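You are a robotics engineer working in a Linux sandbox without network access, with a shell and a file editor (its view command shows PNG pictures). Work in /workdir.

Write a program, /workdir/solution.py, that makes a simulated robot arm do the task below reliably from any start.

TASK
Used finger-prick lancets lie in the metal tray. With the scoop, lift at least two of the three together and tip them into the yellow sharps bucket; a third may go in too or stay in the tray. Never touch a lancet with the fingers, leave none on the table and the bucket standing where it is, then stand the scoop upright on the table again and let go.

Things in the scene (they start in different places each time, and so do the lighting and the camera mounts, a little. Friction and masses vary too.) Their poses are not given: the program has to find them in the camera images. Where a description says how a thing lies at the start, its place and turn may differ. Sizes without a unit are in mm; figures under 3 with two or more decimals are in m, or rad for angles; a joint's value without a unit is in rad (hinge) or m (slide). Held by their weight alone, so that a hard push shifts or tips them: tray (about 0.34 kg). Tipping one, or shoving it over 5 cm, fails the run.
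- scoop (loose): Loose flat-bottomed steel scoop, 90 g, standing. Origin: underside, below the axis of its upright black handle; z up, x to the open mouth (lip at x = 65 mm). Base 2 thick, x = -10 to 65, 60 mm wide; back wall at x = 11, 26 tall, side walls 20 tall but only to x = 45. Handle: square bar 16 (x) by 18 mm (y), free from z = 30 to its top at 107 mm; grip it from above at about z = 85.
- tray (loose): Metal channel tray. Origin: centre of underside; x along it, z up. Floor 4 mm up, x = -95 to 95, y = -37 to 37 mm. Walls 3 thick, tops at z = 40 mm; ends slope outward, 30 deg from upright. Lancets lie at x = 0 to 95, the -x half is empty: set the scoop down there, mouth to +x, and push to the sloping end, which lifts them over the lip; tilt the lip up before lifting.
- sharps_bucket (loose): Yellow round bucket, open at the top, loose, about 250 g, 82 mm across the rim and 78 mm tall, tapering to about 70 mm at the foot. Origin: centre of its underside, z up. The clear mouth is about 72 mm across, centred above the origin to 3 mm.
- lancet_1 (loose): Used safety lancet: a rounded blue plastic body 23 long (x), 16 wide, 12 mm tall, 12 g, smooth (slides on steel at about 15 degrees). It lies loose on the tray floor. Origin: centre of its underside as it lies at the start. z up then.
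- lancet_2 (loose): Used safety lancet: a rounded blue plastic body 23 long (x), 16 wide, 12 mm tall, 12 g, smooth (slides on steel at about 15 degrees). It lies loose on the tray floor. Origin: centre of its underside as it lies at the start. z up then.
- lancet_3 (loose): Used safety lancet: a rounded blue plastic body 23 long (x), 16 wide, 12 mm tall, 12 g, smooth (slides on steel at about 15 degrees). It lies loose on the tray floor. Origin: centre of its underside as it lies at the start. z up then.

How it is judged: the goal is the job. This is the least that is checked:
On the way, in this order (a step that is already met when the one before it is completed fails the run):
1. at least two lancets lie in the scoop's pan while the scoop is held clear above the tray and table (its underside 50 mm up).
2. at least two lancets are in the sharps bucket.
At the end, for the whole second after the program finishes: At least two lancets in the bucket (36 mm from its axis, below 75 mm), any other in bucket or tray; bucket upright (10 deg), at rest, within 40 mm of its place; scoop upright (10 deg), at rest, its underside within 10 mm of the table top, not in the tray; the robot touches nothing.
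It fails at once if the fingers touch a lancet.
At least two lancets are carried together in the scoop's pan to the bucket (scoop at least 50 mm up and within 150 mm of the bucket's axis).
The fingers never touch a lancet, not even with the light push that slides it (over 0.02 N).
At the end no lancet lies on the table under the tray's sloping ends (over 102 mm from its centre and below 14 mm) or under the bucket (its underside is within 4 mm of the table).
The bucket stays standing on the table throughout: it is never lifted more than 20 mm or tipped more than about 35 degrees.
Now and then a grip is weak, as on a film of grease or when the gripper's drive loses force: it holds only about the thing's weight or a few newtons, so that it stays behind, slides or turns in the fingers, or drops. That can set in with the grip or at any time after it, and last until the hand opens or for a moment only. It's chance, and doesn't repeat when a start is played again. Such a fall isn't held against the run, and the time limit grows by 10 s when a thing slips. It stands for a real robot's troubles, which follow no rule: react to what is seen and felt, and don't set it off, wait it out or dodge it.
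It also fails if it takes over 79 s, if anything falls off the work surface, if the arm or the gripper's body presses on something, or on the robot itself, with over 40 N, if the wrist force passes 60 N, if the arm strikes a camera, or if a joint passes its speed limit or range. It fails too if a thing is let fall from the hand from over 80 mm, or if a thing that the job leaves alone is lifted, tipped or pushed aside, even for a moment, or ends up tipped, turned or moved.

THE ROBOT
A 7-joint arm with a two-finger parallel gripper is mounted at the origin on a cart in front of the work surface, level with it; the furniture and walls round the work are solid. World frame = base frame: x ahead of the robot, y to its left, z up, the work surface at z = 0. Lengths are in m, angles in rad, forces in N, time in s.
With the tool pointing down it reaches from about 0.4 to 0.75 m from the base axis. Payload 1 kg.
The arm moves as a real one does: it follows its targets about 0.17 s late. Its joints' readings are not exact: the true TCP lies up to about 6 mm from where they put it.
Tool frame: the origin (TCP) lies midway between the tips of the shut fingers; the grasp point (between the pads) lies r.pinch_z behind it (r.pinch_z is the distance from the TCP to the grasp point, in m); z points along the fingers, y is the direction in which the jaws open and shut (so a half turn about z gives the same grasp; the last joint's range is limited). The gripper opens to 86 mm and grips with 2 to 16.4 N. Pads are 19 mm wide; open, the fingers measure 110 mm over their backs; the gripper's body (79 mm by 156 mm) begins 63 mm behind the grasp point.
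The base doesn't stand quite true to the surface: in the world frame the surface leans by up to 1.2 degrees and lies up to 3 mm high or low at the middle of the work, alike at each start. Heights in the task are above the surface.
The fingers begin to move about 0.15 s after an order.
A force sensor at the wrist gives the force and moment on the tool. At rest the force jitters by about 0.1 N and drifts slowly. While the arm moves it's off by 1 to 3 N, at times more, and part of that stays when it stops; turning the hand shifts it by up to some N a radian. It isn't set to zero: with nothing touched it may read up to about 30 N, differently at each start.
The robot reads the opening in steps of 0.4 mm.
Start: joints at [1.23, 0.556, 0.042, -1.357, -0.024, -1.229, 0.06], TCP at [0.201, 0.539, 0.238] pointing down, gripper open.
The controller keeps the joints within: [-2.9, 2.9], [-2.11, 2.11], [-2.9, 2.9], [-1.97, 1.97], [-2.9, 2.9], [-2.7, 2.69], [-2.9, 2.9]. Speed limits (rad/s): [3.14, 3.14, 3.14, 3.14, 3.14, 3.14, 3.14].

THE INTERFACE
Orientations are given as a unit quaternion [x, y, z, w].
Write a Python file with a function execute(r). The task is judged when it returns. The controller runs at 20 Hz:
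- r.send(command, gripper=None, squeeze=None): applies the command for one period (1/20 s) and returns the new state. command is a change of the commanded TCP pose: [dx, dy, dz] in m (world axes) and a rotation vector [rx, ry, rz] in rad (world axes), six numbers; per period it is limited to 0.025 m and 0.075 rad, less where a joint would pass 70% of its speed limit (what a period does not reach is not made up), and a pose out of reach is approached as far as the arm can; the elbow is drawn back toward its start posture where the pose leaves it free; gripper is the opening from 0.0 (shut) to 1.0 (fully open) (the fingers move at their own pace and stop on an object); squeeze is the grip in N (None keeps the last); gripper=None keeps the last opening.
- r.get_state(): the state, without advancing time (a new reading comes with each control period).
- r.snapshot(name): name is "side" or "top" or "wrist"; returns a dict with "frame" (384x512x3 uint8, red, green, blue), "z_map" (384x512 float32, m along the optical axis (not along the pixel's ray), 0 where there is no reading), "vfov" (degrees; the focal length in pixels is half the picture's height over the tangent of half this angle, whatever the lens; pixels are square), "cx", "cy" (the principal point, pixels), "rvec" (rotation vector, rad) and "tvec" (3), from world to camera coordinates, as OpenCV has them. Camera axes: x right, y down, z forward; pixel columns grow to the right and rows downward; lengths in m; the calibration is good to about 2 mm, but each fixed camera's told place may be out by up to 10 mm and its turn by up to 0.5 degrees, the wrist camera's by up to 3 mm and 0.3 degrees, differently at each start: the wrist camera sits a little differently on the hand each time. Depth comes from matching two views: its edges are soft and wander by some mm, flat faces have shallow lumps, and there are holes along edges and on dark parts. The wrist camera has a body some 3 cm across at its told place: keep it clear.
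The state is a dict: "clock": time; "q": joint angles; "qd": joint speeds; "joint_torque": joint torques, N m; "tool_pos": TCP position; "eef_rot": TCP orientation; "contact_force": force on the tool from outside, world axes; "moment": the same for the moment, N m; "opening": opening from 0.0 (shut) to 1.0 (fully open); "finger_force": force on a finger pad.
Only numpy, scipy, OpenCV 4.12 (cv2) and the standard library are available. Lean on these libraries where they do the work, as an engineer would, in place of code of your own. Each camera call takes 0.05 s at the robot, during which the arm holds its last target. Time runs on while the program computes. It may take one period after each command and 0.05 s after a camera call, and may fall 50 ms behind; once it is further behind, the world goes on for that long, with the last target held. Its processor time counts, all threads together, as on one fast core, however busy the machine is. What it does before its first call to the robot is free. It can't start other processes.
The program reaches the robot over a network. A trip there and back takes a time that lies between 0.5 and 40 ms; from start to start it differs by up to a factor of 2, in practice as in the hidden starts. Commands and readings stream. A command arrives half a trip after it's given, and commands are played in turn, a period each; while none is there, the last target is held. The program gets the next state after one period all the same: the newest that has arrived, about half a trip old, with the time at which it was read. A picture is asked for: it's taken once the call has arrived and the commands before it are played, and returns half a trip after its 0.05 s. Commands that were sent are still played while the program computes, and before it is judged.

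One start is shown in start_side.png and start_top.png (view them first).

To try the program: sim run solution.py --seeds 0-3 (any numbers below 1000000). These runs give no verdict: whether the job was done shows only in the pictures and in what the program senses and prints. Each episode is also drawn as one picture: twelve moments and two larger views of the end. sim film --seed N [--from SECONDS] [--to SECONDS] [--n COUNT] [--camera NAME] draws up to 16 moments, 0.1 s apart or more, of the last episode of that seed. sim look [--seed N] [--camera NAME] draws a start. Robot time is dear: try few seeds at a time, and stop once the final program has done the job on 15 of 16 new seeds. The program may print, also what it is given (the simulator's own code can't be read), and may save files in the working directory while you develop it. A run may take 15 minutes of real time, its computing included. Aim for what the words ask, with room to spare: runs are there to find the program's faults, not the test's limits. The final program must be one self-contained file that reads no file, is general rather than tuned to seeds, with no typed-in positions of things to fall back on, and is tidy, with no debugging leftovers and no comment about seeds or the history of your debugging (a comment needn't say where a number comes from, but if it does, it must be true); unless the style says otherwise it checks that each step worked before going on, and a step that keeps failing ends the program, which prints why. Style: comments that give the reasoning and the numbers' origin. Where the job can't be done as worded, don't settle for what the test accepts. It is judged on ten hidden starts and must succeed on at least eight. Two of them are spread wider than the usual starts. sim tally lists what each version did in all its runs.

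View /workdir/start_side.png

View /workdir/start_top.png

```bash
cd /workdir; ls -la; sim --help; sim run --help; sim film --help; sim look --help; nproc; python3 -V
```

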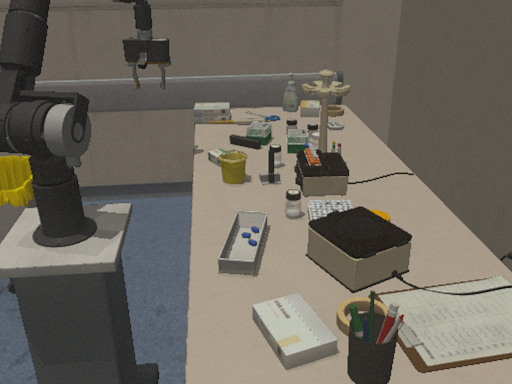

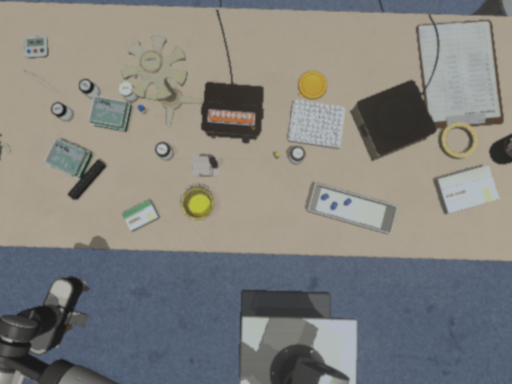

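```text
total 524
drwxr-xr-x  3 agent agent   4096 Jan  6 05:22 .
drwxr-xr-x 23 root  root    4096 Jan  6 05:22 ..
drwxr-xr-x  2 agent agent   4096 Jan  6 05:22 pics
-rw-r--r--  1 agent agent 319543 Jan  1  1970 start_side.png
-rw-r--r--  1 agent agent 198483 Jan  1  1970 start_top.png
usage: sim [-h] {run,look,film,tally} ...

positional arguments:
  {run,look,film,tally}

options:
  -h, --help            show this help message and exit
usage: sim run [-h] [--seeds SEEDS] [--film] program

positional arguments:
  program

options:
  -h, --help     show this help message and exit
  --seeds SEEDS
  --film
usage: sim film [-h] [--seed SEED] [--from START] [--to STOP] [--n N]
                [--camera CAMERA]

options:
  -h, --help       show this help message and exit
  --seed SEED
  --from START
  --to STOP
  --n N
  --camera CAMERA
usage: sim look [-h] [--seed SEED] [--camera CAMERA]

options:
  -h, --help       show this help message and exit
  --seed SEED
  --camera CAMERA
4
Python 3.13.15
```

```bash
cd /workdir; for s in 0 1 2 3 4 5 6 7; do sim look --seed $s --camera top; done; sim look --seed 0 --camera wrist; sim look --seed 1; ls pics; python3 -c "import cv2,scipy,numpy;print(cv2.__version__,scipy.__version__,numpy.__version__)"; python3 -c "import matplotlib"
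```

```text
picture: /workdir/pics/look_1.png
picture: /workdir/pics/look_2.png
picture: /workdir/pics/look_3.png
picture: /workdir/pics/look_4.png
picture: /workdir/pics/look_5.png
picture: /workdir/pics/look_6.png
picture: /workdir/pics/look_7.png
picture: /workdir/pics/look_8.png
picture: /workdir/pics/look_9.png
picture: /workdir/pics/look_10.png
look_1.png
look_10.png
look_2.png
look_3.png
look_4.png
look_5.png
look_6.png
look_7.png
look_8.png
look_9.png
4.12.0 1.16.1 2.3.5
Traceback (most recent call last):
  File "<string>", line 1, in <module>
    import matplotlib
ModuleNotFoundError: No module named 'matplotlib'
```

```bash
cd /workdir; python3 -c "
import cv2,numpy as np
I=[cv2.imread(f'pics/look_{i}.png') for i in range(1,11)]
print([i.shape for i in I])
I=[cv2.resize(i,(512,384)) for i in I]
cv2.imwrite('m.png',np.vstack([np.hstack(I[0:3]),np.hstack(I[3:6]),np.hstack(I[6:9])]))"
```

View /workdir/m.png

```text
[(384, 512, 3), (384, 512, 3), (384, 512, 3), (384, 512, 3), (384, 512, 3), (384, 512, 3), (384, 512, 3), (384, 512, 3), (384, 512, 3), (384, 512, 3)]
```

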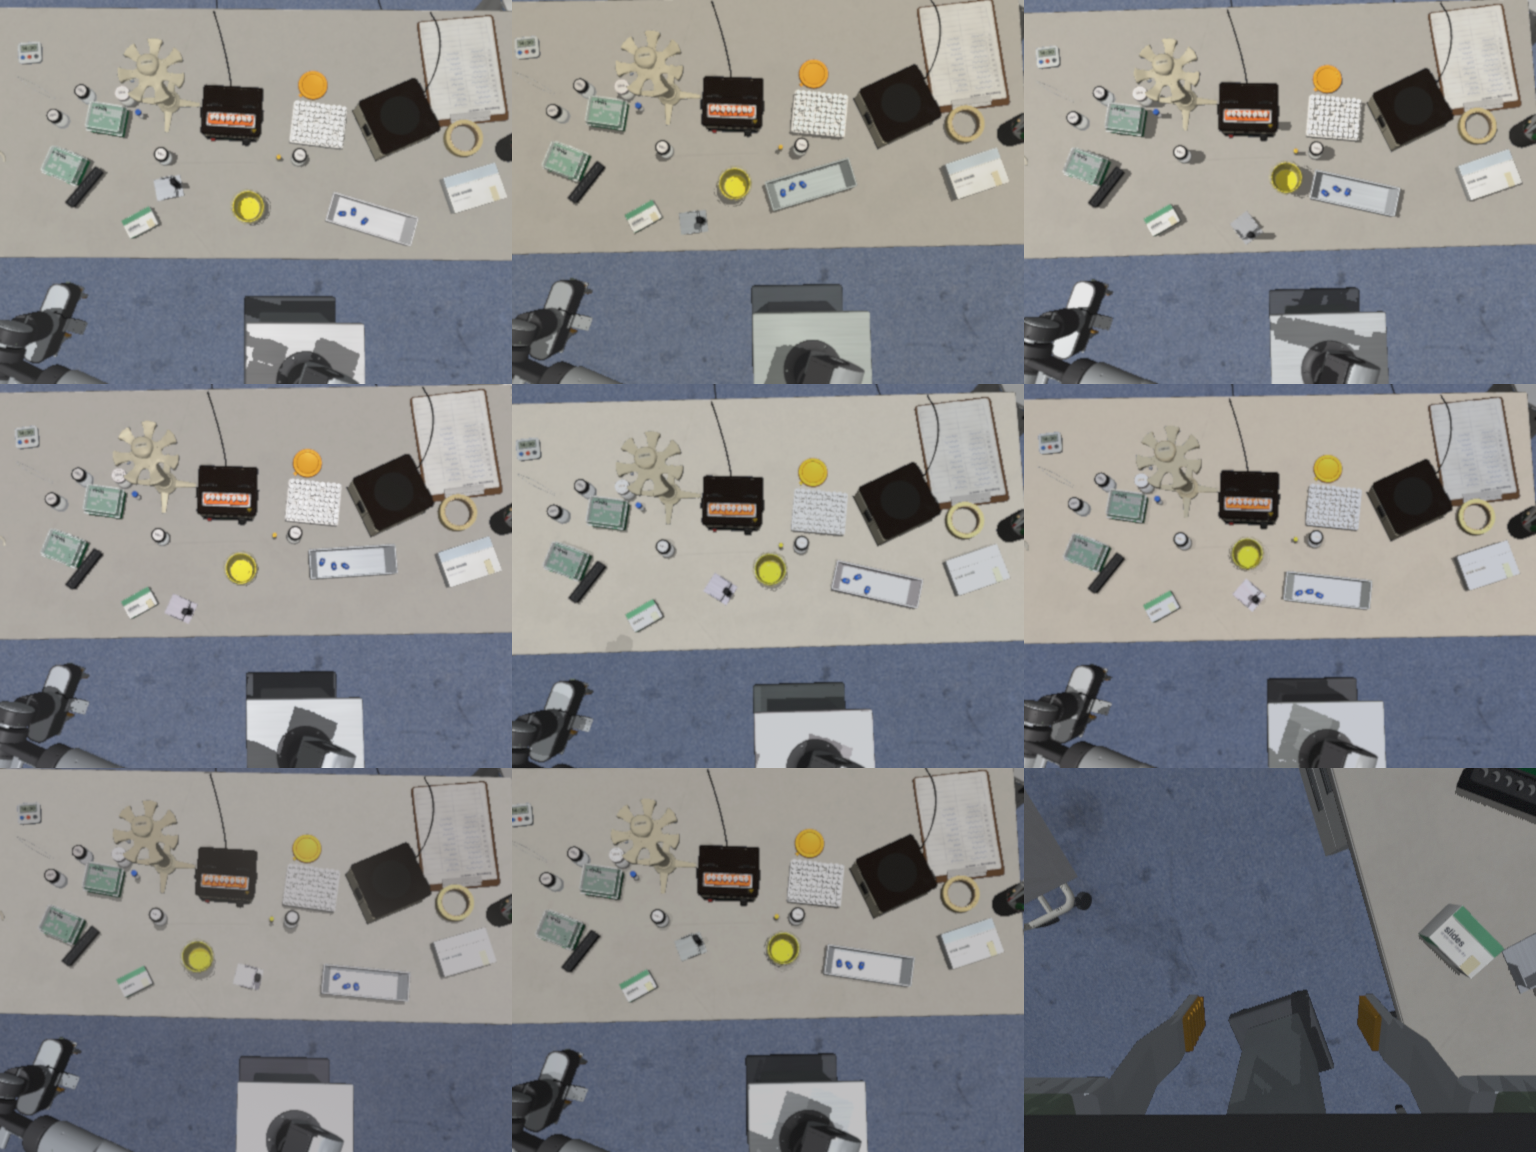

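```bash
cd /workdir; mkdir -p d; cat > probe.py <<'E'
import numpy as np, pickle, time
from scipy.spatial.transform import Rotation as R
def execute(r):
    s=r.get_state(); print(s, r.pinch_z)
    out={'s0':s}
    for n in ('top','side','wrist'): out[n]=r.snapshot(n)
    p=np.array(s['tool_pos']); q=R.from_quat(s['eef_rot']); print(q.as_matrix())
    w=out['wrist']; Rc=R.from_rotvec(np.ravel(w['rvec'])).as_matrix(); c=-Rc.T@np.ravel(w['tvec'])
    print('cam in tool',q.inv().apply(c-p), q.inv().as_matrix()@Rc.T, w['vfov'],w['cx'],w['cy'])
    for n in ('top','side'):
        w=out[n]; Rc=R.from_rotvec(np.ravel(w['rvec'])).as_matrix(); print(n,-Rc.T@np.ravel(w['tvec']),w['vfov'])
    log=[]
    def go(p1,q1,T):
        nonlocal p,q
        p0,q0=p.copy(),q; rv=(q1*q0.inv()).as_rotvec(); n=int(T*20)
        for i in range(1,n+1):
            t=i/n; u=t*t*(3-2*t)
            pn=p0+(p1-p0)*u; qn=R.from_rotvec(rv*u)*q0
            s=r.send(np.r_[pn-p,(qn*q.inv()).as_rotvec()]); p,q=pn,qn; log.append((p,q.as_quat(),s))
        for i in range(12): s=r.send(np.zeros(6)); log.append((p,q.as_quat(),s))
        print(np.round(s['tool_pos']-p,4),np.round((R.from_quat(s['eef_rot'])*q.inv()).as_rotvec(),4),np.round(s['q'],2),np.round(s['contact_force'],2),np.round(s['moment'],3))
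        return s
    q0=q
    qd=R.from_rotvec([0,0,np.pi/2-1.2])*q0
    for k,pp in enumerate([(0.47,0.15,0.2),(0.47,-0.05,0.2),(0.47,-0.25,0.16)]):
        s=go(np.array(pp),qd,2.5 if k==0 else 1.2)
        out['w%d'%k]=r.snapshot('wrist'); out['s_%d'%k]=s
    out['log']=log
    pickle.dump(out,open('d/p_%d.pk'%int(time.time()*1000),'wb'))
E
sim run probe.py --seeds 0-0; ls d
```

```text
seed 0: ran (8.35 s)
  peaks (forces smoothed over 0.04 s; joint_speed as a share of its limit): {'wrist_N': 0.9, 'joint_speed': 0.26}
  printed:
    {'clock': 0.0, 'q': array([ 1.22910643,  0.55586889,  0.04339111, -1.35713544, -0.02174376,
           -1.22933759,  0.0603298 ]), 'qd': array([-0.00530484, -0.00098249, -0.00335135,  0.00083468, -0.00101234,
            0.00325711,  0.00031975]), 'joint_torque': array([ 3.81989891e-01, -4.01708632e+01, -1.52237010e+00,  1.25416032e+01,
           -6.10264685e-01, -2.32546871e-02,  6.35258997e-02]), 'tool_pos': array([0.20051935, 0.53884452, 0.23822621]), 'eef_rot': array([ 0.82166767,  0.56996559, -0.00083608, -0.00087225]), 'contact_force': array([  6.24950497,  12.06010296, -20.20376912]), 'moment': array([ 0.29877379, -0.3757713 , -0.13333162]), 'finger_force': 0.0, 'opening': 0.9988543371522095} 0.0115
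    [[ 3.50277055e-01  9.36643142e-01 -2.36827010e-03]
     [ 9.36646059e-01 -3.50276932e-01  4.80323144e-04]
     [-3.79659005e-04 -2.38647703e-03 -9.99997080e-01]]
    cam in tool [ 6.62666488e-02  1.17331131e-04 -1.44868810e-01] [[ 9.49398074e-04 -9.67727841e-01 -2.51995881e-01]
     [ 9.99999543e-01  9.47714151e-04  1.28050786e-04]
     [ 1.14901751e-04 -2.51995887e-01  9.67728298e-01]] 69.04605815217293 255.42651589418696 188.95776285462563
    top [0.3301513  0.13946979 1.42920103] 40.727654687890535
    side [ 0.35440147 -1.19830017  0.61976496] 41.25540168012837
    [ 0.0007 -0.      0.0003] [ 0.0009 -0.0024 -0.    ] [ 0.4   0.45 -0.06 -1.66  0.03 -1.03 -1.26] [  5.89  12.24 -20.23] [ 0.365 -0.382 -0.137]
    [ 0.0007 -0.0004  0.0003] [ 0.0009 -0.0029 -0.001 ] [ 0.02  0.43 -0.11 -1.71  0.06 -1.01 -1.69] [  5.16  12.25 -20.51] [ 0.359 -0.376 -0.135]
    [0.0013 0.     0.0001] [ 0.0005 -0.0025  0.0031] [-0.4   0.58 -0.07 -1.58  0.05 -0.98 -2.07] [  5.57  12.54 -20.18] [ 0.373 -0.369 -0.131]
seed 0 drawn, picture: /workdir/pics/film_1_0.png
1 run
p_1799212995979.pk
```

```bash
cd /workdir; cat > v.py <<'E'
import pickle,glob,cv2,numpy as np,sys
from scipy.spatial.transform import Rotation as R
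def cloud(w):
    z=w['z_map'];f=192/np.tan(np.radians(w['vfov'])/2)
    v,u=np.mgrid[:384,:512]
    P=np.dstack([(u-w['cx'])/f*z,(v-w['cy'])/f*z,z])
    Rc=R.from_rotvec(np.ravel(w['rvec'])).as_matrix()
    return (P-np.ravel(w['tvec']))@Rc
def hm(w,lo=-0.01,hi=0.12):
    h=cloud(w)[...,2]; im=cv2.applyColorMap(np.uint8(np.clip((h-lo)/(hi-lo),0,1)*255),cv2.COLORMAP_TURBO); im[w['z_map']==0]=0; return im
if __name__=='__main__':
    o=pickle.load(open(sorted(glob.glob('d/p_*'))[-1],'rb'))
    rows=[np.hstack([o[k]['frame'][...,::-1] for k in ks]) if j==0 else np.hstack([hm(o[k]) for k in ks]) for ks in (['top','side','wrist'],['w0','w1','w2']) for j in (0,1)]
    cv2.imwrite('m.png',np.vstack(rows))
E
python3 v.py
```

View /workdir/m.png

View /workdir/pics/film_1_0.png

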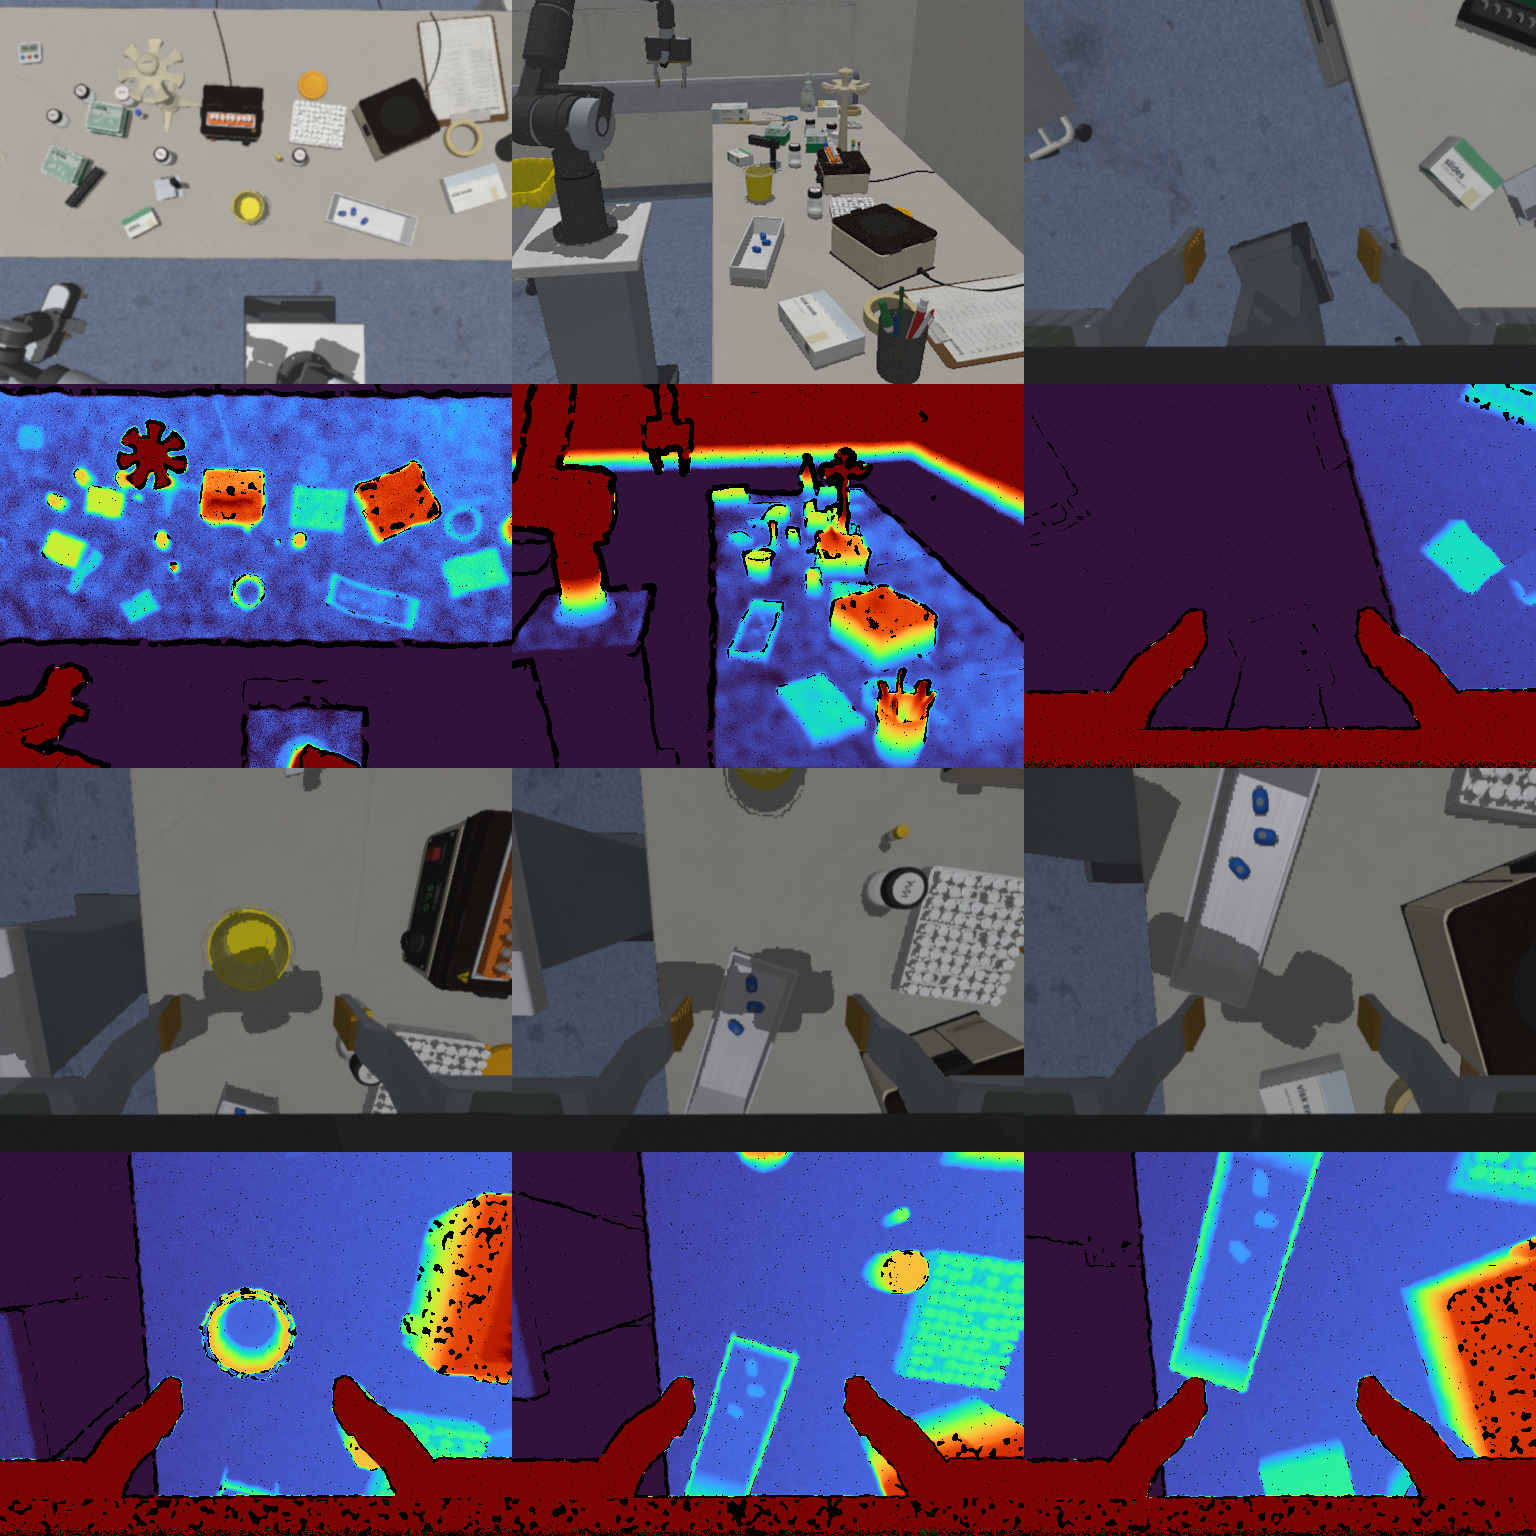

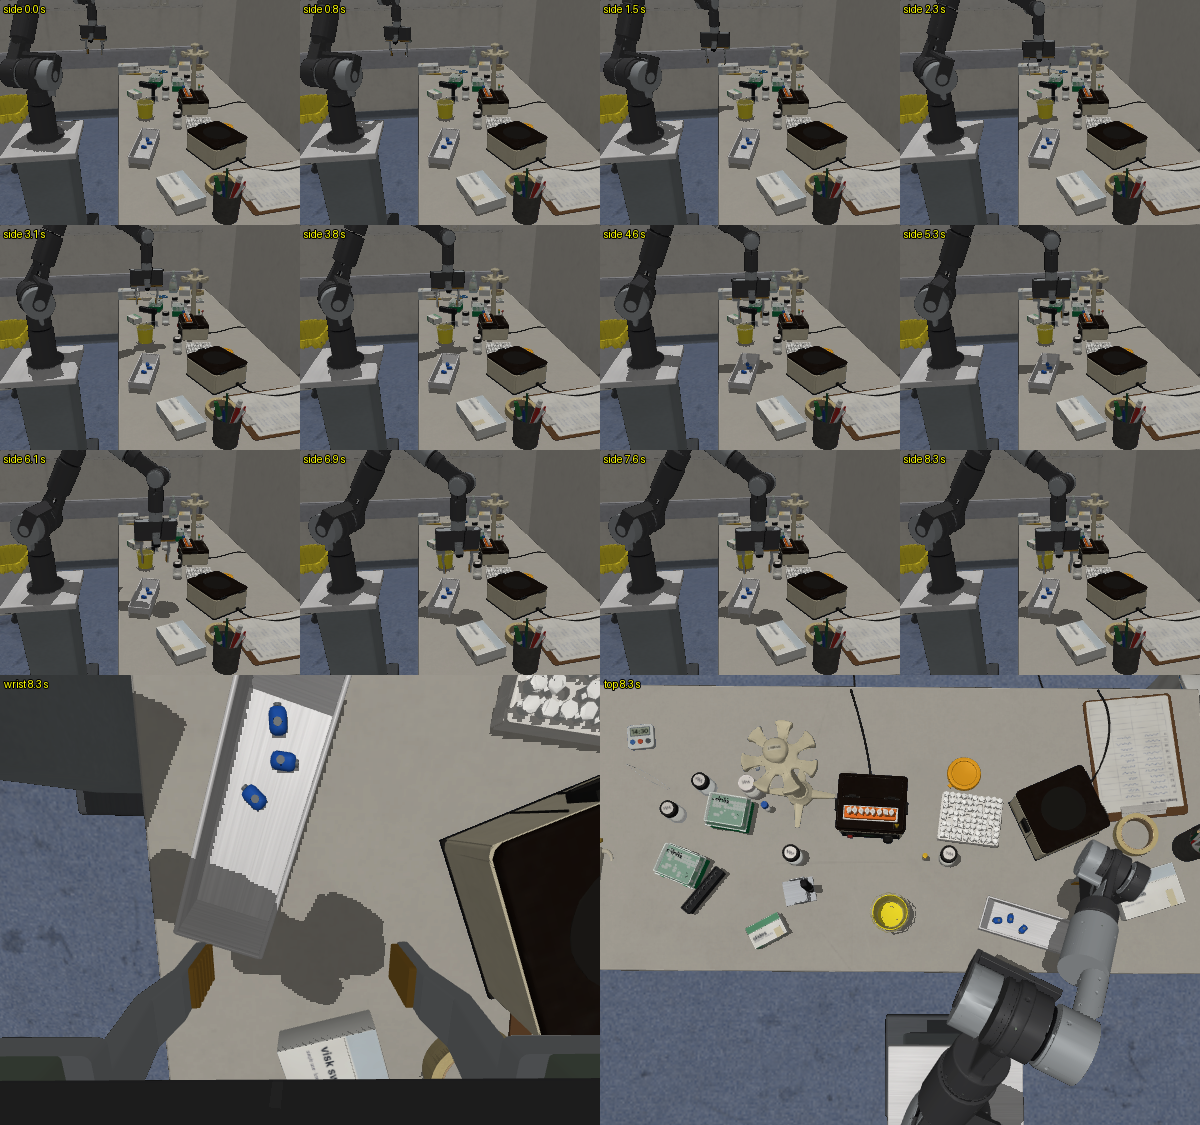

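```bash
cd /workdir; cat > snap.py <<'E'
import pickle,time
def execute(r):
    pickle.dump({n:r.snapshot(n) for n in ('top','side')},open('d/t_%d.pk'%int(time.time()*1000),'wb'))
E
time sim run snap.py --seeds 0-19 | tail -3; ls d | wc -l
python3 -c "
import pickle,glob,cv2,numpy as np
from v import *
I=[];H=[]
for f in sorted(glob.glob('d/t_*')):
    w=pickle.load(open(f,'rb'))['top']; I.append(w['frame'][120:270,100:470,::-1]); H.append(hm(w)[120:270,100:470])
g=lambda I:np.vstack([np.hstack(I[i:i+4]) for i in range(0,20,4)])
cv2.imwrite('m.png',np.vstack([g(I),g(H)]))
o=pickle.load(open(glob.glob('d/p_*')[0],'rb'))
cv2.imwrite('m2.png',np.hstack([cv2.resize(x,None,fx=5,fy=5,interpolation=0) for x in (o['w0']['frame'][120:250,185:315,::-1],hm(o['w0'])[120:250,185:315])]))
"
```

View /workdir/m.png

View /workdir/m2.png

```text
seed 19: ran (1.41 s)
  peaks (forces smoothed over 0.04 s; joint_speed as a share of its limit): {'wrist_N': 0.2, 'joint_speed': 0.0}
20 run
21

real	0m14.586s
user	0m0.021s
sys	0m0.008s
```

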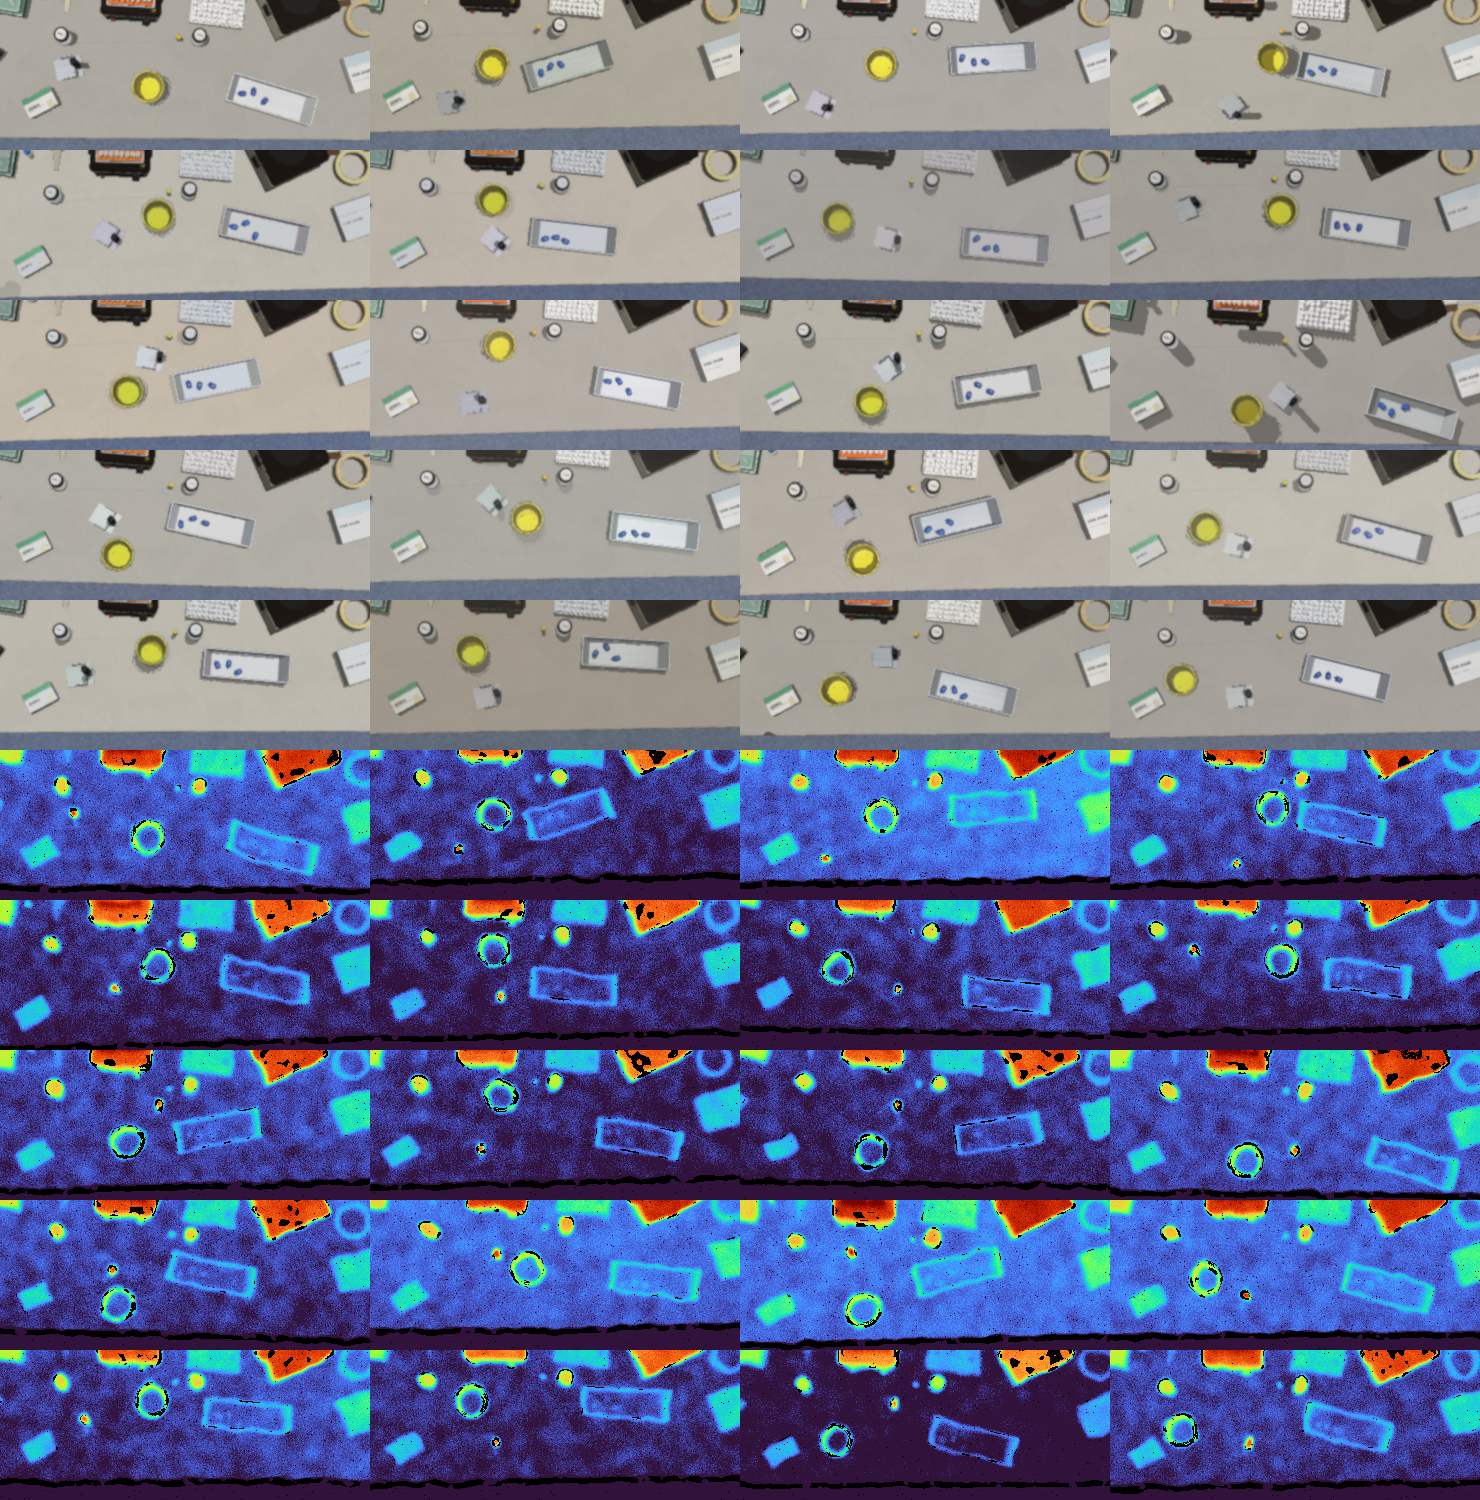

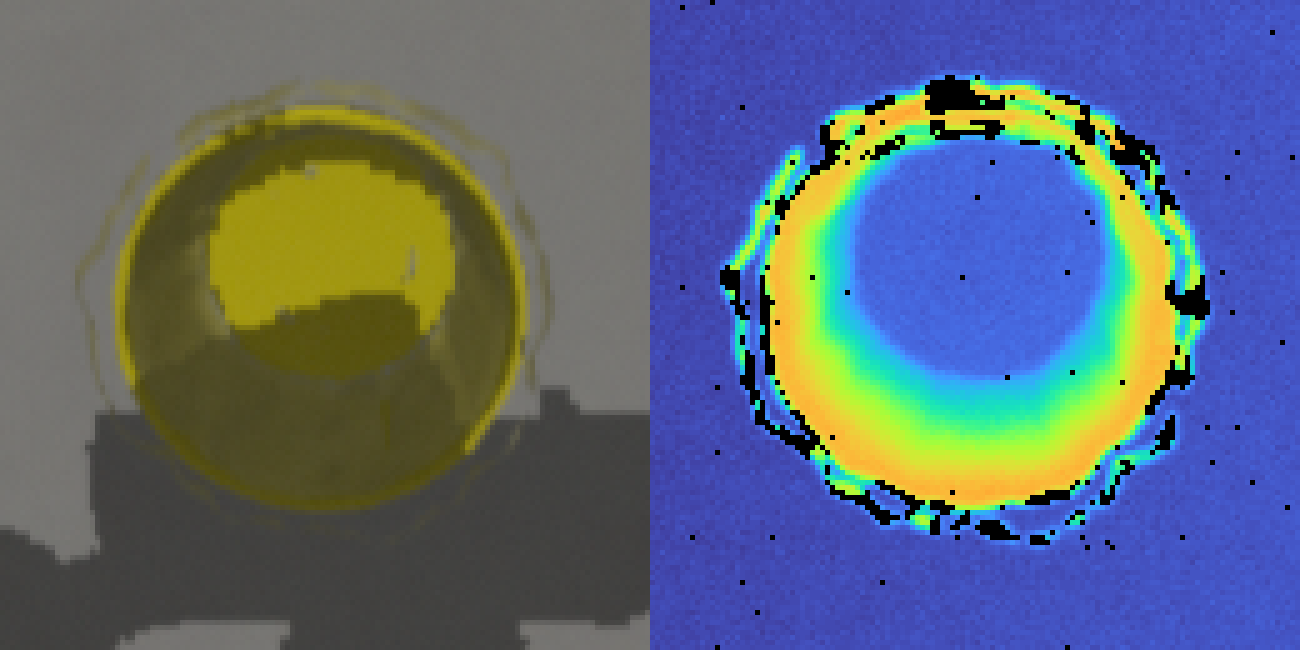

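```bash
cd /workdir; cat > a.py <<'E'
import pickle,glob,numpy as np
from v import *
o=pickle.load(open(glob.glob('d/p_*')[0],'rb'))
for k,s in (('wrist','s0'),('w0','s_0'),('w1','s_1'),('w2','s_2')):
    w=o[k];s=o[s];q=R.from_quat(s['eef_rot']);Rc=R.from_rotvec(np.ravel(w['rvec'])).as_matrix();c=-Rc.T@np.ravel(w['tvec'])
    print(np.round(q.inv().apply(c-s['tool_pos'])*1000,2),np.round(R.from_matrix(q.inv().as_matrix()@Rc.T).as_rotvec(),4))
    P=cloud(w)[w['z_map']>0]; P=P[(abs(P[:,2])<.015)&(P[:,0]>.4)]
    for t in (.01,.004,.002,.002):
        A=np.c_[P[:,:2]-[.5,0],np.ones(len(P))]; c=np.linalg.lstsq(A,P[:,2],rcond=None)[0]; e=P[:,2]-A@c; P=P[abs(e)<t]
    print(' plane',c,e.std())
for p,q,s in o['log'][45:100]: print(round(s['clock'],2),np.round((s['tool_pos']-p)*1000,2),np.round(s['contact_force'],2),np.round(s['moment'],3))
E
python3 a.py
```

```text
[ 6.6270e+01  1.2000e-01 -1.4487e+02] [-0.2    -0.1999  1.5606]
 plane [ 0.01387877  0.00397378 -0.00169396] 0.0008060817060077981
[  66.24    0.43 -144.83] [-0.2002 -0.1999  1.561 ]
 plane [ 0.01723814 -0.00223063  0.00188042] 0.0007534248763536275
[  66.19    0.43 -144.82] [-0.2002 -0.2     1.5611]
 plane [ 0.01652155 -0.00564908  0.00181284] 0.0007829307817137031
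[  66.19    0.43 -144.84] [-0.2003 -0.2     1.561 ]
 plane [ 0.0054102  -0.00224532  0.00272748] 0.0010199342470887645
2.47 [-12.02  14.47   5.72] [  5.75  12.39 -20.26] [ 0.356 -0.38  -0.129]
2.52 [-10.21  11.75   5.52] [  5.27  11.75 -20.56] [ 0.349 -0.385 -0.127]
2.57 [-8.34  8.89  5.28] [  5.9   11.84 -19.96] [ 0.351 -0.395 -0.132]
2.62 [-6.31  5.91  5.02] [  5.55  11.8  -20.36] [ 0.34  -0.368 -0.129]
2.67 [-3.76  3.11  4.46] [  5.79  12.08 -20.35] [ 0.347 -0.387 -0.126]
2.72 [-1.72  0.67  3.55] [  6.07  12.82 -21.07] [ 0.357 -0.391 -0.123]
2.77 [-0.76 -0.91  2.71] [  6.08  12.46 -20.78] [ 0.342 -0.37  -0.129]
2.82 [-0.15 -1.19  1.98] [  5.79  12.03 -20.4 ] [ 0.356 -0.383 -0.125]
2.87 [ 0.13 -0.72  1.43] [  5.48  11.99 -20.2 ] [ 0.372 -0.371 -0.127]
2.92 [ 0.31 -0.34  1.09] [  5.86  12.37 -20.37] [ 0.377 -0.375 -0.135]
2.97 [ 0.46 -0.29  0.87] [  5.73  12.36 -19.99] [ 0.366 -0.383 -0.126]
3.02 [ 0.52 -0.26  0.67] [  5.54  11.9  -20.03] [ 0.369 -0.382 -0.131]
3.07 [ 0.56 -0.18  0.54] [  5.77  12.34 -20.25] [ 0.374 -0.388 -0.126]
3.12 [ 0.61 -0.06  0.45] [  5.95  12.2  -20.44] [ 0.372 -0.389 -0.129]
3.17 [0.63 0.01 0.39] [  5.64  12.26 -20.55] [ 0.366 -0.386 -0.124]
3.22 [0.65 0.01 0.34] [  5.86  12.12 -20.18] [ 0.368 -0.39  -0.129]
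3.27 [ 0.66 -0.02  0.29] [  5.89  12.24 -20.23] [ 0.365 -0.382 -0.137]
3.38 [0.69 1.05 0.24] [  5.69  12.1  -20.31] [ 0.353 -0.378 -0.139]
3.42 [0.7  3.94 0.24] [  5.72  12.22 -20.26] [ 0.369 -0.377 -0.129]
3.48 [0.83 8.28 0.24] [  5.6   12.62 -20.26] [ 0.39  -0.363 -0.13 ]
3.52 [ 1.2  13.36  0.24] [  5.75  12.82 -20.56] [ 0.413 -0.365 -0.135]
3.58 [ 1.9  18.71  0.24] [  5.49  12.52 -20.42] [ 0.4   -0.367 -0.135]
3.62 [ 2.81 23.98 -0.03] [  5.56  12.5  -20.78] [ 0.405 -0.402 -0.131]
3.67 [ 2.54 28.77 -1.27] [  5.17  12.66 -20.33] [ 0.419 -0.389 -0.135]
3.73 [ 1.61 32.66 -2.26] [  4.71  12.92 -20.78] [ 0.422 -0.381 -0.126]
3.77 [ 1.38 35.33 -2.04] [  5.5   12.08 -19.85] [ 0.391 -0.358 -0.132]
3.83 [ 2.   37.35 -1.59] [  6.8   12.25 -19.9 ] [ 0.381 -0.397 -0.141]
3.88 [ 2.14 39.27 -1.49] [  6.37  12.99 -19.93] [ 0.383 -0.388 -0.138]
3.92 [ 2.11 40.92 -1.51] [  5.07  12.95 -20.78] [ 0.394 -0.37  -0.133]
3.98 [ 2.29 41.9  -1.43] [  5.34  12.34 -20.43] [ 0.391 -0.385 -0.138]
4.03 [ 2.41 42.12 -1.35] [  5.16  13.33 -20.08] [ 0.38  -0.39  -0.138]
4.08 [ 2.47 41.75 -1.32] [  6.23  11.72 -19.44] [ 0.37  -0.384 -0.142]
4.12 [ 2.53 40.9  -1.29] [  5.73  10.93 -20.67] [ 0.362 -0.386 -0.128]
4.17 [ 2.58 39.49 -1.28] [  5.65  11.17 -20.08] [ 0.37  -0.383 -0.137]
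4.22 [ 2.58 37.45 -1.26] [  5.96  11.1  -19.82] [ 0.354 -0.39  -0.126]
4.28 [ 2.56 34.84 -1.25] [  5.98  11.9  -19.59] [ 0.362 -0.382 -0.134]
4.33 [ 2.44 31.68 -1.16] [  5.04  12.14 -20.22] [ 0.349 -0.38  -0.139]
4.38 [ 2.07 27.89 -0.97] [  4.81  12.92 -20.18] [ 0.342 -0.386 -0.13 ]
4.42 [ 1.57 23.49 -0.94] [  4.98  11.95 -20.49] [ 0.346 -0.395 -0.137]
4.47 [ 0.94 18.56 -0.93] [  6.01  12.58 -20.92] [ 0.342 -0.38  -0.136]
4.53 [ 0.39 13.07 -0.85] [  5.95  12.44 -20.53] [ 0.329 -0.381 -0.133]
4.58 [-0.12  8.05 -0.78] [  5.67  11.95 -20.7 ] [ 0.33  -0.379 -0.132]
4.62 [-0.6   4.61 -0.78] [  5.66  11.43 -20.4 ] [ 0.326 -0.362 -0.135]
4.67 [-0.41  2.77 -0.56] [  5.34  11.67 -20.58] [ 0.346 -0.367 -0.136]
4.72 [ 0.2   1.95 -0.19] [  5.79  12.29 -20.21] [ 0.365 -0.382 -0.132]
4.78 [0.5  1.46 0.04] [  5.42  12.06 -20.25] [ 0.365 -0.38  -0.125]
4.83 [0.61 1.02 0.1 ] [  5.53  12.3  -20.58] [ 0.359 -0.382 -0.127]
4.88 [0.66 0.72 0.17] [  5.51  12.08 -20.44] [ 0.363 -0.373 -0.135]
4.92 [0.75 0.56 0.25] [  5.56  12.32 -20.35] [ 0.362 -0.379 -0.126]
4.97 [0.79 0.35 0.25] [  5.54  12.24 -20.59] [ 0.371 -0.378 -0.139]
5.03 [0.75 0.08 0.25] [  5.48  12.34 -20.54] [ 0.366 -0.375 -0.132]
5.08 [ 0.72 -0.15  0.26] [  5.6   12.12 -20.55] [ 0.368 -0.377 -0.131]
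5.12 [ 0.71 -0.36  0.26] [  5.16  12.25 -20.51] [ 0.359 -0.376 -0.135]
5.24 [0.5  0.19 0.47] [  5.47  12.04 -20.16] [ 0.357 -0.372 -0.13 ]
5.29 [0.52 2.94 1.06] [  5.56  12.2  -20.19] [ 0.37  -0.375 -0.128]
```

```bash
cd /workdir; cat > lib.py <<'E'
import cv2
import numpy as np
from scipy import ndimage
from scipy.spatial import cKDTree
from scipy.spatial.transform import Rotation

MM = 1e-3
def pose(p=(0,0,0), rot=None):
    T=np.eye(4); T[:3,3]=p
    if rot is not None: T[:3,:3]=rot.as_matrix()
    return T
def turn(axis,deg): return pose(rot=Rotation.from_euler(axis,deg,degrees=True))
def apply(T,P): return np.asarray(P)@T[:3,:3].T+T[:3,3]
inv=np.linalg.inv
class View:
    def __init__(s,shot):
        s.f=shot['frame'].shape[0]/2/np.tan(np.radians(shot['vfov'])/2)
        s.c=np.array([shot['cx'],shot['cy']])
        s.to_cam=pose(np.ravel(shot['tvec']),Rotation.from_rotvec(np.ravel(shot['rvec'])))
        s.cam=inv(s.to_cam)
        s.eye=s.cam[:3,3]
        s.depth=z=shot['z_map']
        s.valid=z>0
        v,u=np.indices(z.shape,dtype=np.float32)
        s.rays=np.dstack([(u-s.c[0])/s.f,(v-s.c[1])/s.f,np.ones_like(u)]).astype(np.float32)@s.cam[:3,:3].T.astype(np.float32)
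        s.xyz=s.rays*z[...,None]+s.eye.astype(np.float32)
        s.rgb=shot['frame']
        s.hsv=cv2.cvtColor(s.rgb,cv2.COLOR_RGB2HSV)
        s.blue=cv2.inRange(s.hsv,(100,110,25),(125,255,255))>0
        s.yellow=cv2.inRange(s.hsv,(20,110,40),(40,255,255))>0
    def pixel(s,P):
        Q=apply(s.to_cam,P); return Q[...,:2]/Q[...,2:]*s.f+s.c
def fit_plane(P):
    P=P[np.abs(P[:,2])<0.03]
    A=np.c_[P[:,:2],np.ones(len(P))]
    c=np.array([0,0,np.median(P[:,2])])
    for tol in (15,10,6,4,3):
        k=np.abs(P[:,2]-A@c)<tol*MM
        c=np.linalg.lstsq(A[k],P[k,2],rcond=None)[0]
    return c
def survey(v):
    c=fit_plane(v.xyz[v.valid][::11])
    h=v.xyz[...,2]-v.xyz[...,:2]@c[:2]-c[2]
    rad=np.linalg.norm(v.xyz[...,:2],axis=2)
    near=v.valid&(rad>0.3)&(rad<0.85)&(v.xyz[...,0]>0.25)&(h>-0.02)
    px=(v.eye[2]/v.f)
    def at(mask,z):
        d=v.rays[mask].mean(0); p=v.eye+d*(z-v.eye[2])/d[2]; z+=p[:2]@c[:2]+c[2]
        return v.eye+d*(z-v.eye[2])/d[2]
    out={}
    # bucket
    lab,n=ndimage.label(v.yellow); b=[]
    for i in np.flatnonzero(np.bincount(lab.ravel())*px**2>0.002)[1:]:
        m=lab==i
        if (m&near).sum()<0.5*m.sum(): continue
        lo,hi=np.percentile(h[m&near],[10,90]); b.append((hi-lo,m.sum()*px**2,at(m,0.06)))
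    out['b']=sorted(b,key=lambda x:-x[0])
    # handle
    grey=v.hsv[...,2]; tab=np.median(grey[near&(abs(h)<0.005)])
    tall=(near&(h>0.045)&(h<0.3))
    lab,n=ndimage.label(tall|(~v.valid&ndimage.binary_dilation(tall,iterations=2))); s=[]
    dark=grey<0.45*tab
    for i,sl in enumerate(ndimage.find_objects(lab),1):
        if max(sl[0].stop-sl[0].start,sl[1].stop-sl[1].start)*px>0.07: continue
        m=lab==i
        if m.sum()<8: continue
        s.append((round(dark[m].mean(),2),round(h[m&tall].max(),3),m.sum(),at(m,0.1).round(3)))
    out['s']=sorted(s,key=lambda x:-x[0])
    # tray
    g=4*MM; x0,y0=0.2,-0.8
    ij=np.round((v.xyz[near][:,:2]-[x0,y0])/g).astype(int); shape=(170,400)
    k=(ij>=0).all(1)&(ij<shape).all(1); idx=np.ravel_multi_index(ij[k].T,shape)
    acc=lambda w:np.bincount(idx,w[k],shape[0]*shape[1]).reshape(shape).astype(np.float32)
    sm=lambda a:cv2.GaussianBlur(a,(0,0),0.7)
    H=sm(acc(np.clip(h[near],0,0.03)))/(sm(acc(np.ones(near.sum())))+1e-3)
    I,J=(np.indices((71,71))-35)*g; t=[]
    for a in np.radians(np.arange(0,180,4)):
        x,y=abs(I*np.cos(a)+J*np.sin(a)),abs(-I*np.sin(a)+J*np.cos(a))
        d=np.maximum(x-0.112,y-0.0385)
        T=np.exp(-(d/0.006)**2/2); inside=d<0.02; T=(T-T[inside].mean())*inside
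        sc=cv2.filter2D(H,-1,(T/np.sum(T*T)).astype(np.float32))
        i,j=np.unravel_index(sc.argmax(),shape); t.append((sc[i,j],x0+i*g,y0+j*g,np.degrees(a)))
    t.sort(reverse=True); out['t']=[t[0],next(u for u in t if np.hypot(u[1]-t[0][1],u[2]-t[0][2])>0.05)]
    return out
if __name__=='__main__':
    import glob,pickle,time
    for f in sorted(glob.glob('d/t_*')):
        t=time.time(); o=survey(View(pickle.load(open(f,'rb'))['top'])); 
        print('%.2f'%(time.time()-t),[(round(a,3),round(b,4),c.round(3)) for a,b,c in o['b']],np.round(o['t'],3).tolist(),'\n    ',o['s'][:3])
E
python3 lib.py | sed 's/np.float[0-9]*//g;s/np.int64//g;s/array//g'
```

```text
0.18 [((0.053), (0.0058), ([0.466, 0.157, 0.061]))] [[0.013, 0.436, -0.18, 72.0], [0.009, 0.644, -0.14, 16.0]] 
     [((1.0), (0.095), (152), ([ 0.619, -0.523,  0.105])), ((0.7), (0.1), (61), ([0.523, 0.349, 0.101])), ((0.38), (0.297), (8), ([0.26 , 0.586, 0.097]))]
0.16 [((0.053), (0.0058), ([0.492, 0.213, 0.057]))] [[0.013, 0.492, 0.008, 108.0], [0.011, 0.608, -0.128, 4.0]] 
     [((0.75), (0.103), (53), ([0.398, 0.299, 0.096])), ((0.44), (0.287), (16), ([0.243, 0.598, 0.095])), ((0.11), (0.078), (198), ([0.585, 0.392, 0.098]))]
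0.17 [((0.049), (0.0058), ([0.505, 0.16 , 0.067]))] [[0.014, 0.528, -0.148, 92.0], [0.01, 0.608, -0.096, 84.0]] 
     [((0.77), (0.093), (286), ([ 0.613, -0.535,  0.115])), ((0.68), (0.102), (57), ([0.387, 0.303, 0.104])), ((0.11), (0.08), (187), ([0.589, 0.372, 0.106]))]
0.16 [((0.052), (0.0057), ([0.53 , 0.105, 0.06 ]))] [[0.015, 0.488, -0.084, 76.0], [0.01, 0.684, 0.076, 8.0]] 
     [((0.85), (0.099), (271), ([ 0.616, -0.533,  0.103])), ((0.66), (0.095), (50), ([0.379, 0.205, 0.098])), ((0.11), (0.082), (208), ([0.599, 0.385, 0.101]))]
0.17 [((0.048), (0.0054), ([0.522, 0.109, 0.055])), ((0.009), (0.0049), ([ 0.784, -0.016,  0.058]))] [[0.017, 0.476, -0.18, 76.0], [0.01, 0.592, -0.296, 116.0]] 
     [((1.0), (0.297), (17), ([0.244, 0.592, 0.09 ])), ((0.78), (0.101), (64), ([0.461, 0.222, 0.094])), ((0.17), (0.079), (164), ([0.583, 0.384, 0.095]))]
0.17 [((0.054), (0.0055), ([0.557, 0.209, 0.054])), ((0.01), (0.0049), ([ 0.792, -0.019,  0.058]))] [[0.015, 0.456, -0.012, 80.0], [0.01, 0.224, 0.608, 92.0]] 
     [((0.94), (0.109), (372), ([ 0.605, -0.533,  0.097])), ((0.6), (0.102), (60), ([0.426, 0.188, 0.092])), ((0.25), (0.106), (8), ([ 0.644, -0.55 ,  0.098]))]
0.16 [((0.037), (0.0034), ([0.48 , 0.265, 0.054])), ((0.012), (0.0048), ([ 0.796, -0.021,  0.062]))] [[0.014, 0.432, -0.196, 84.0], [0.01, 0.612, -0.308, 116.0]] 
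     [((0.92), (0.098), (322), ([ 0.614, -0.537,  0.102])), ((0.8), (0.29), (20), ([0.256, 0.601, 0.087])), ((0.57), (0.097), (42), ([0.432, 0.106, 0.094]))]
0.17 [((0.052), (0.0056), ([0.513, 0.06 , 0.057])), ((0.009), (0.005), ([ 0.799, -0.015,  0.063]))] [[0.015, 0.468, -0.18, 80.0], [0.01, 0.548, -0.024, 0.0]] 
     [((0.53), (0.102), (81), ([0.537, 0.287, 0.097])), ((0.15), (0.075), (168), ([0.592, 0.026, 0.098])), ((0.15), (0.077), (190), ([0.593, 0.383, 0.098]))]
0.17 [((0.05), (0.0057), ([0.447, 0.19 , 0.058])), ((0.01), (0.0049), ([ 0.793, -0.023,  0.063]))] [[0.016, 0.476, -0.06, 100.0], [0.009, 0.604, -0.308, 112.0]] 
     [((0.71), (0.297), (24), ([0.256, 0.583, 0.094])), ((0.56), (0.095), (68), ([0.538, 0.101, 0.099])), ((0.25), (0.299), (12), ([0.269, 0.61 , 0.094]))]
0.17 [((0.049), (0.0055), ([0.562, 0.175, 0.055]))] [[0.015, 0.44, -0.208, 80.0], [0.01, 0.624, 0.12, 136.0]] 
     [((0.7), (0.297), (20), ([0.258, 0.621, 0.093])), ((0.44), (0.104), (75), ([0.414, 0.227, 0.093])), ((0.02), (0.072), (166), ([0.589, 0.026, 0.095]))]
0.17 [((0.049), (0.0056), ([0.418, 0.21 , 0.053])), ((0.01), (0.0049), ([ 0.805, -0.015,  0.06 ]))] [[0.014, 0.476, -0.144, 100.0], [0.01, 0.628, -0.144, 16.0]] 
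     [((0.98), (0.089), (206), ([ 0.623, -0.523,  0.099])), ((0.49), (0.098), (61), ([0.54 , 0.138, 0.095])), ((0.12), (0.078), (203), ([0.602, 0.387, 0.095]))]
0.16 [((0.048), (0.0057), ([0.396, 0.175, 0.06 ]))] [[0.016, 0.396, -0.272, 72.0], [0.01, 0.596, -0.304, 112.0]] 
     [((0.53), (0.096), (74), ([0.419, 0.051, 0.101])), ((0.27), (0.289), (22), ([0.245, 0.633, 0.097])), ((0.09), (0.081), (231), ([0.572, 0.381, 0.101]))]
0.17 [((0.046), (0.0057), ([0.402, 0.223, 0.056])), ((0.009), (0.005), ([ 0.793, -0.012,  0.064]))] [[0.017, 0.496, -0.036, 80.0], [0.01, 0.636, -0.372, 108.0]] 
     [((0.62), (0.108), (73), ([0.491, 0.237, 0.098])), ((0.3), (0.297), (20), ([0.251, 0.588, 0.094])), ((0.13), (0.083), (175), ([0.591, 0.388, 0.1  ]))]
0.16 [((0.05), (0.0051), ([0.492, 0.131, 0.065]))] [[0.015, 0.46, -0.216, 80.0], [0.01, 0.228, 0.612, 96.0]] 
     [((0.93), (0.092), (224), ([ 0.622, -0.518,  0.11 ])), ((0.45), (0.101), (78), ([0.528, 0.208, 0.106])), ((0.14), (0.3), (36), ([0.265, 0.65 , 0.099]))]
0.16 [((0.048), (0.0059), ([0.405, 0.221, 0.067]))] [[0.015, 0.508, -0.036, 104.0], [0.01, 0.62, -0.14, 28.0]] 
     [((0.66), (0.103), (80), ([0.551, 0.246, 0.109])), ((0.25), (0.296), (8), ([0.246, 0.589, 0.103])), ((0.13), (0.076), (166), ([0.583, 0.391, 0.108]))]
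0.16 [((0.044), (0.0036), ([0.466, 0.287, 0.066])), ((0.01), (0.0048), ([ 0.791, -0.012,  0.069]))] [[0.015, 0.448, -0.196, 76.0], [0.009, 0.604, -0.296, 116.0]] 
     [((1.0), (0.089), (225), ([ 0.613, -0.515,  0.107])), ((0.67), (0.225), (12), ([0.259, 0.631, 0.104])), ((0.55), (0.103), (62), ([0.423, 0.183, 0.105]))]
0.17 [((0.053), (0.0055), ([0.54 , 0.132, 0.058])), ((0.011), (0.005), ([ 0.788, -0.026,  0.064]))] [[0.016, 0.5, -0.136, 84.0], [0.011, 0.604, -0.312, 120.0]] 
     [((0.92), (0.11), (294), ([ 0.61 , -0.54 ,  0.106])), ((0.62), (0.103), (77), ([0.482, 0.309, 0.096])), ((0.16), (0.082), (173), ([0.583, 0.374, 0.097]))]
0.17 [((0.052), (0.0047), ([0.526, 0.273, 0.055])), ((0.008), (0.0043), ([ 0.786, -0.013,  0.059]))] [[0.017, 0.52, -0.144, 84.0], [0.011, 0.596, -0.296, 112.0]] 
     [((0.58), (0.1), (52), ([0.415, 0.209, 0.094])), ((0.06), (0.077), (190), ([0.58 , 0.385, 0.095])), ((0.0), (0.064), (81), ([0.652, 0.509, 0.096]))]
0.17 [((0.052), (0.0057), ([0.448, 0.303, 0.047]))] [[0.016, 0.444, -0.072, 76.0], [0.01, 0.224, 0.612, 92.0]] 
     [((1.0), (0.102), (18), ([ 0.665, -0.288,  0.089])), ((0.78), (0.098), (295), ([ 0.619, -0.522,  0.088])), ((0.73), (0.106), (71), ([0.539, 0.143, 0.088]))]
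0.16 [((0.041), (0.004), ([0.481, 0.351, 0.057]))] [[0.016, 0.488, -0.1, 76.0], [0.01, 0.612, -0.076, 108.0]] 
     [((0.88), (0.153), (8), ([0.267, 0.632, 0.093])), ((0.37), (0.102), (83), ([0.44 , 0.173, 0.097])), ((0.05), (0.075), (181), ([0.595, 0.033, 0.1  ]))]
```

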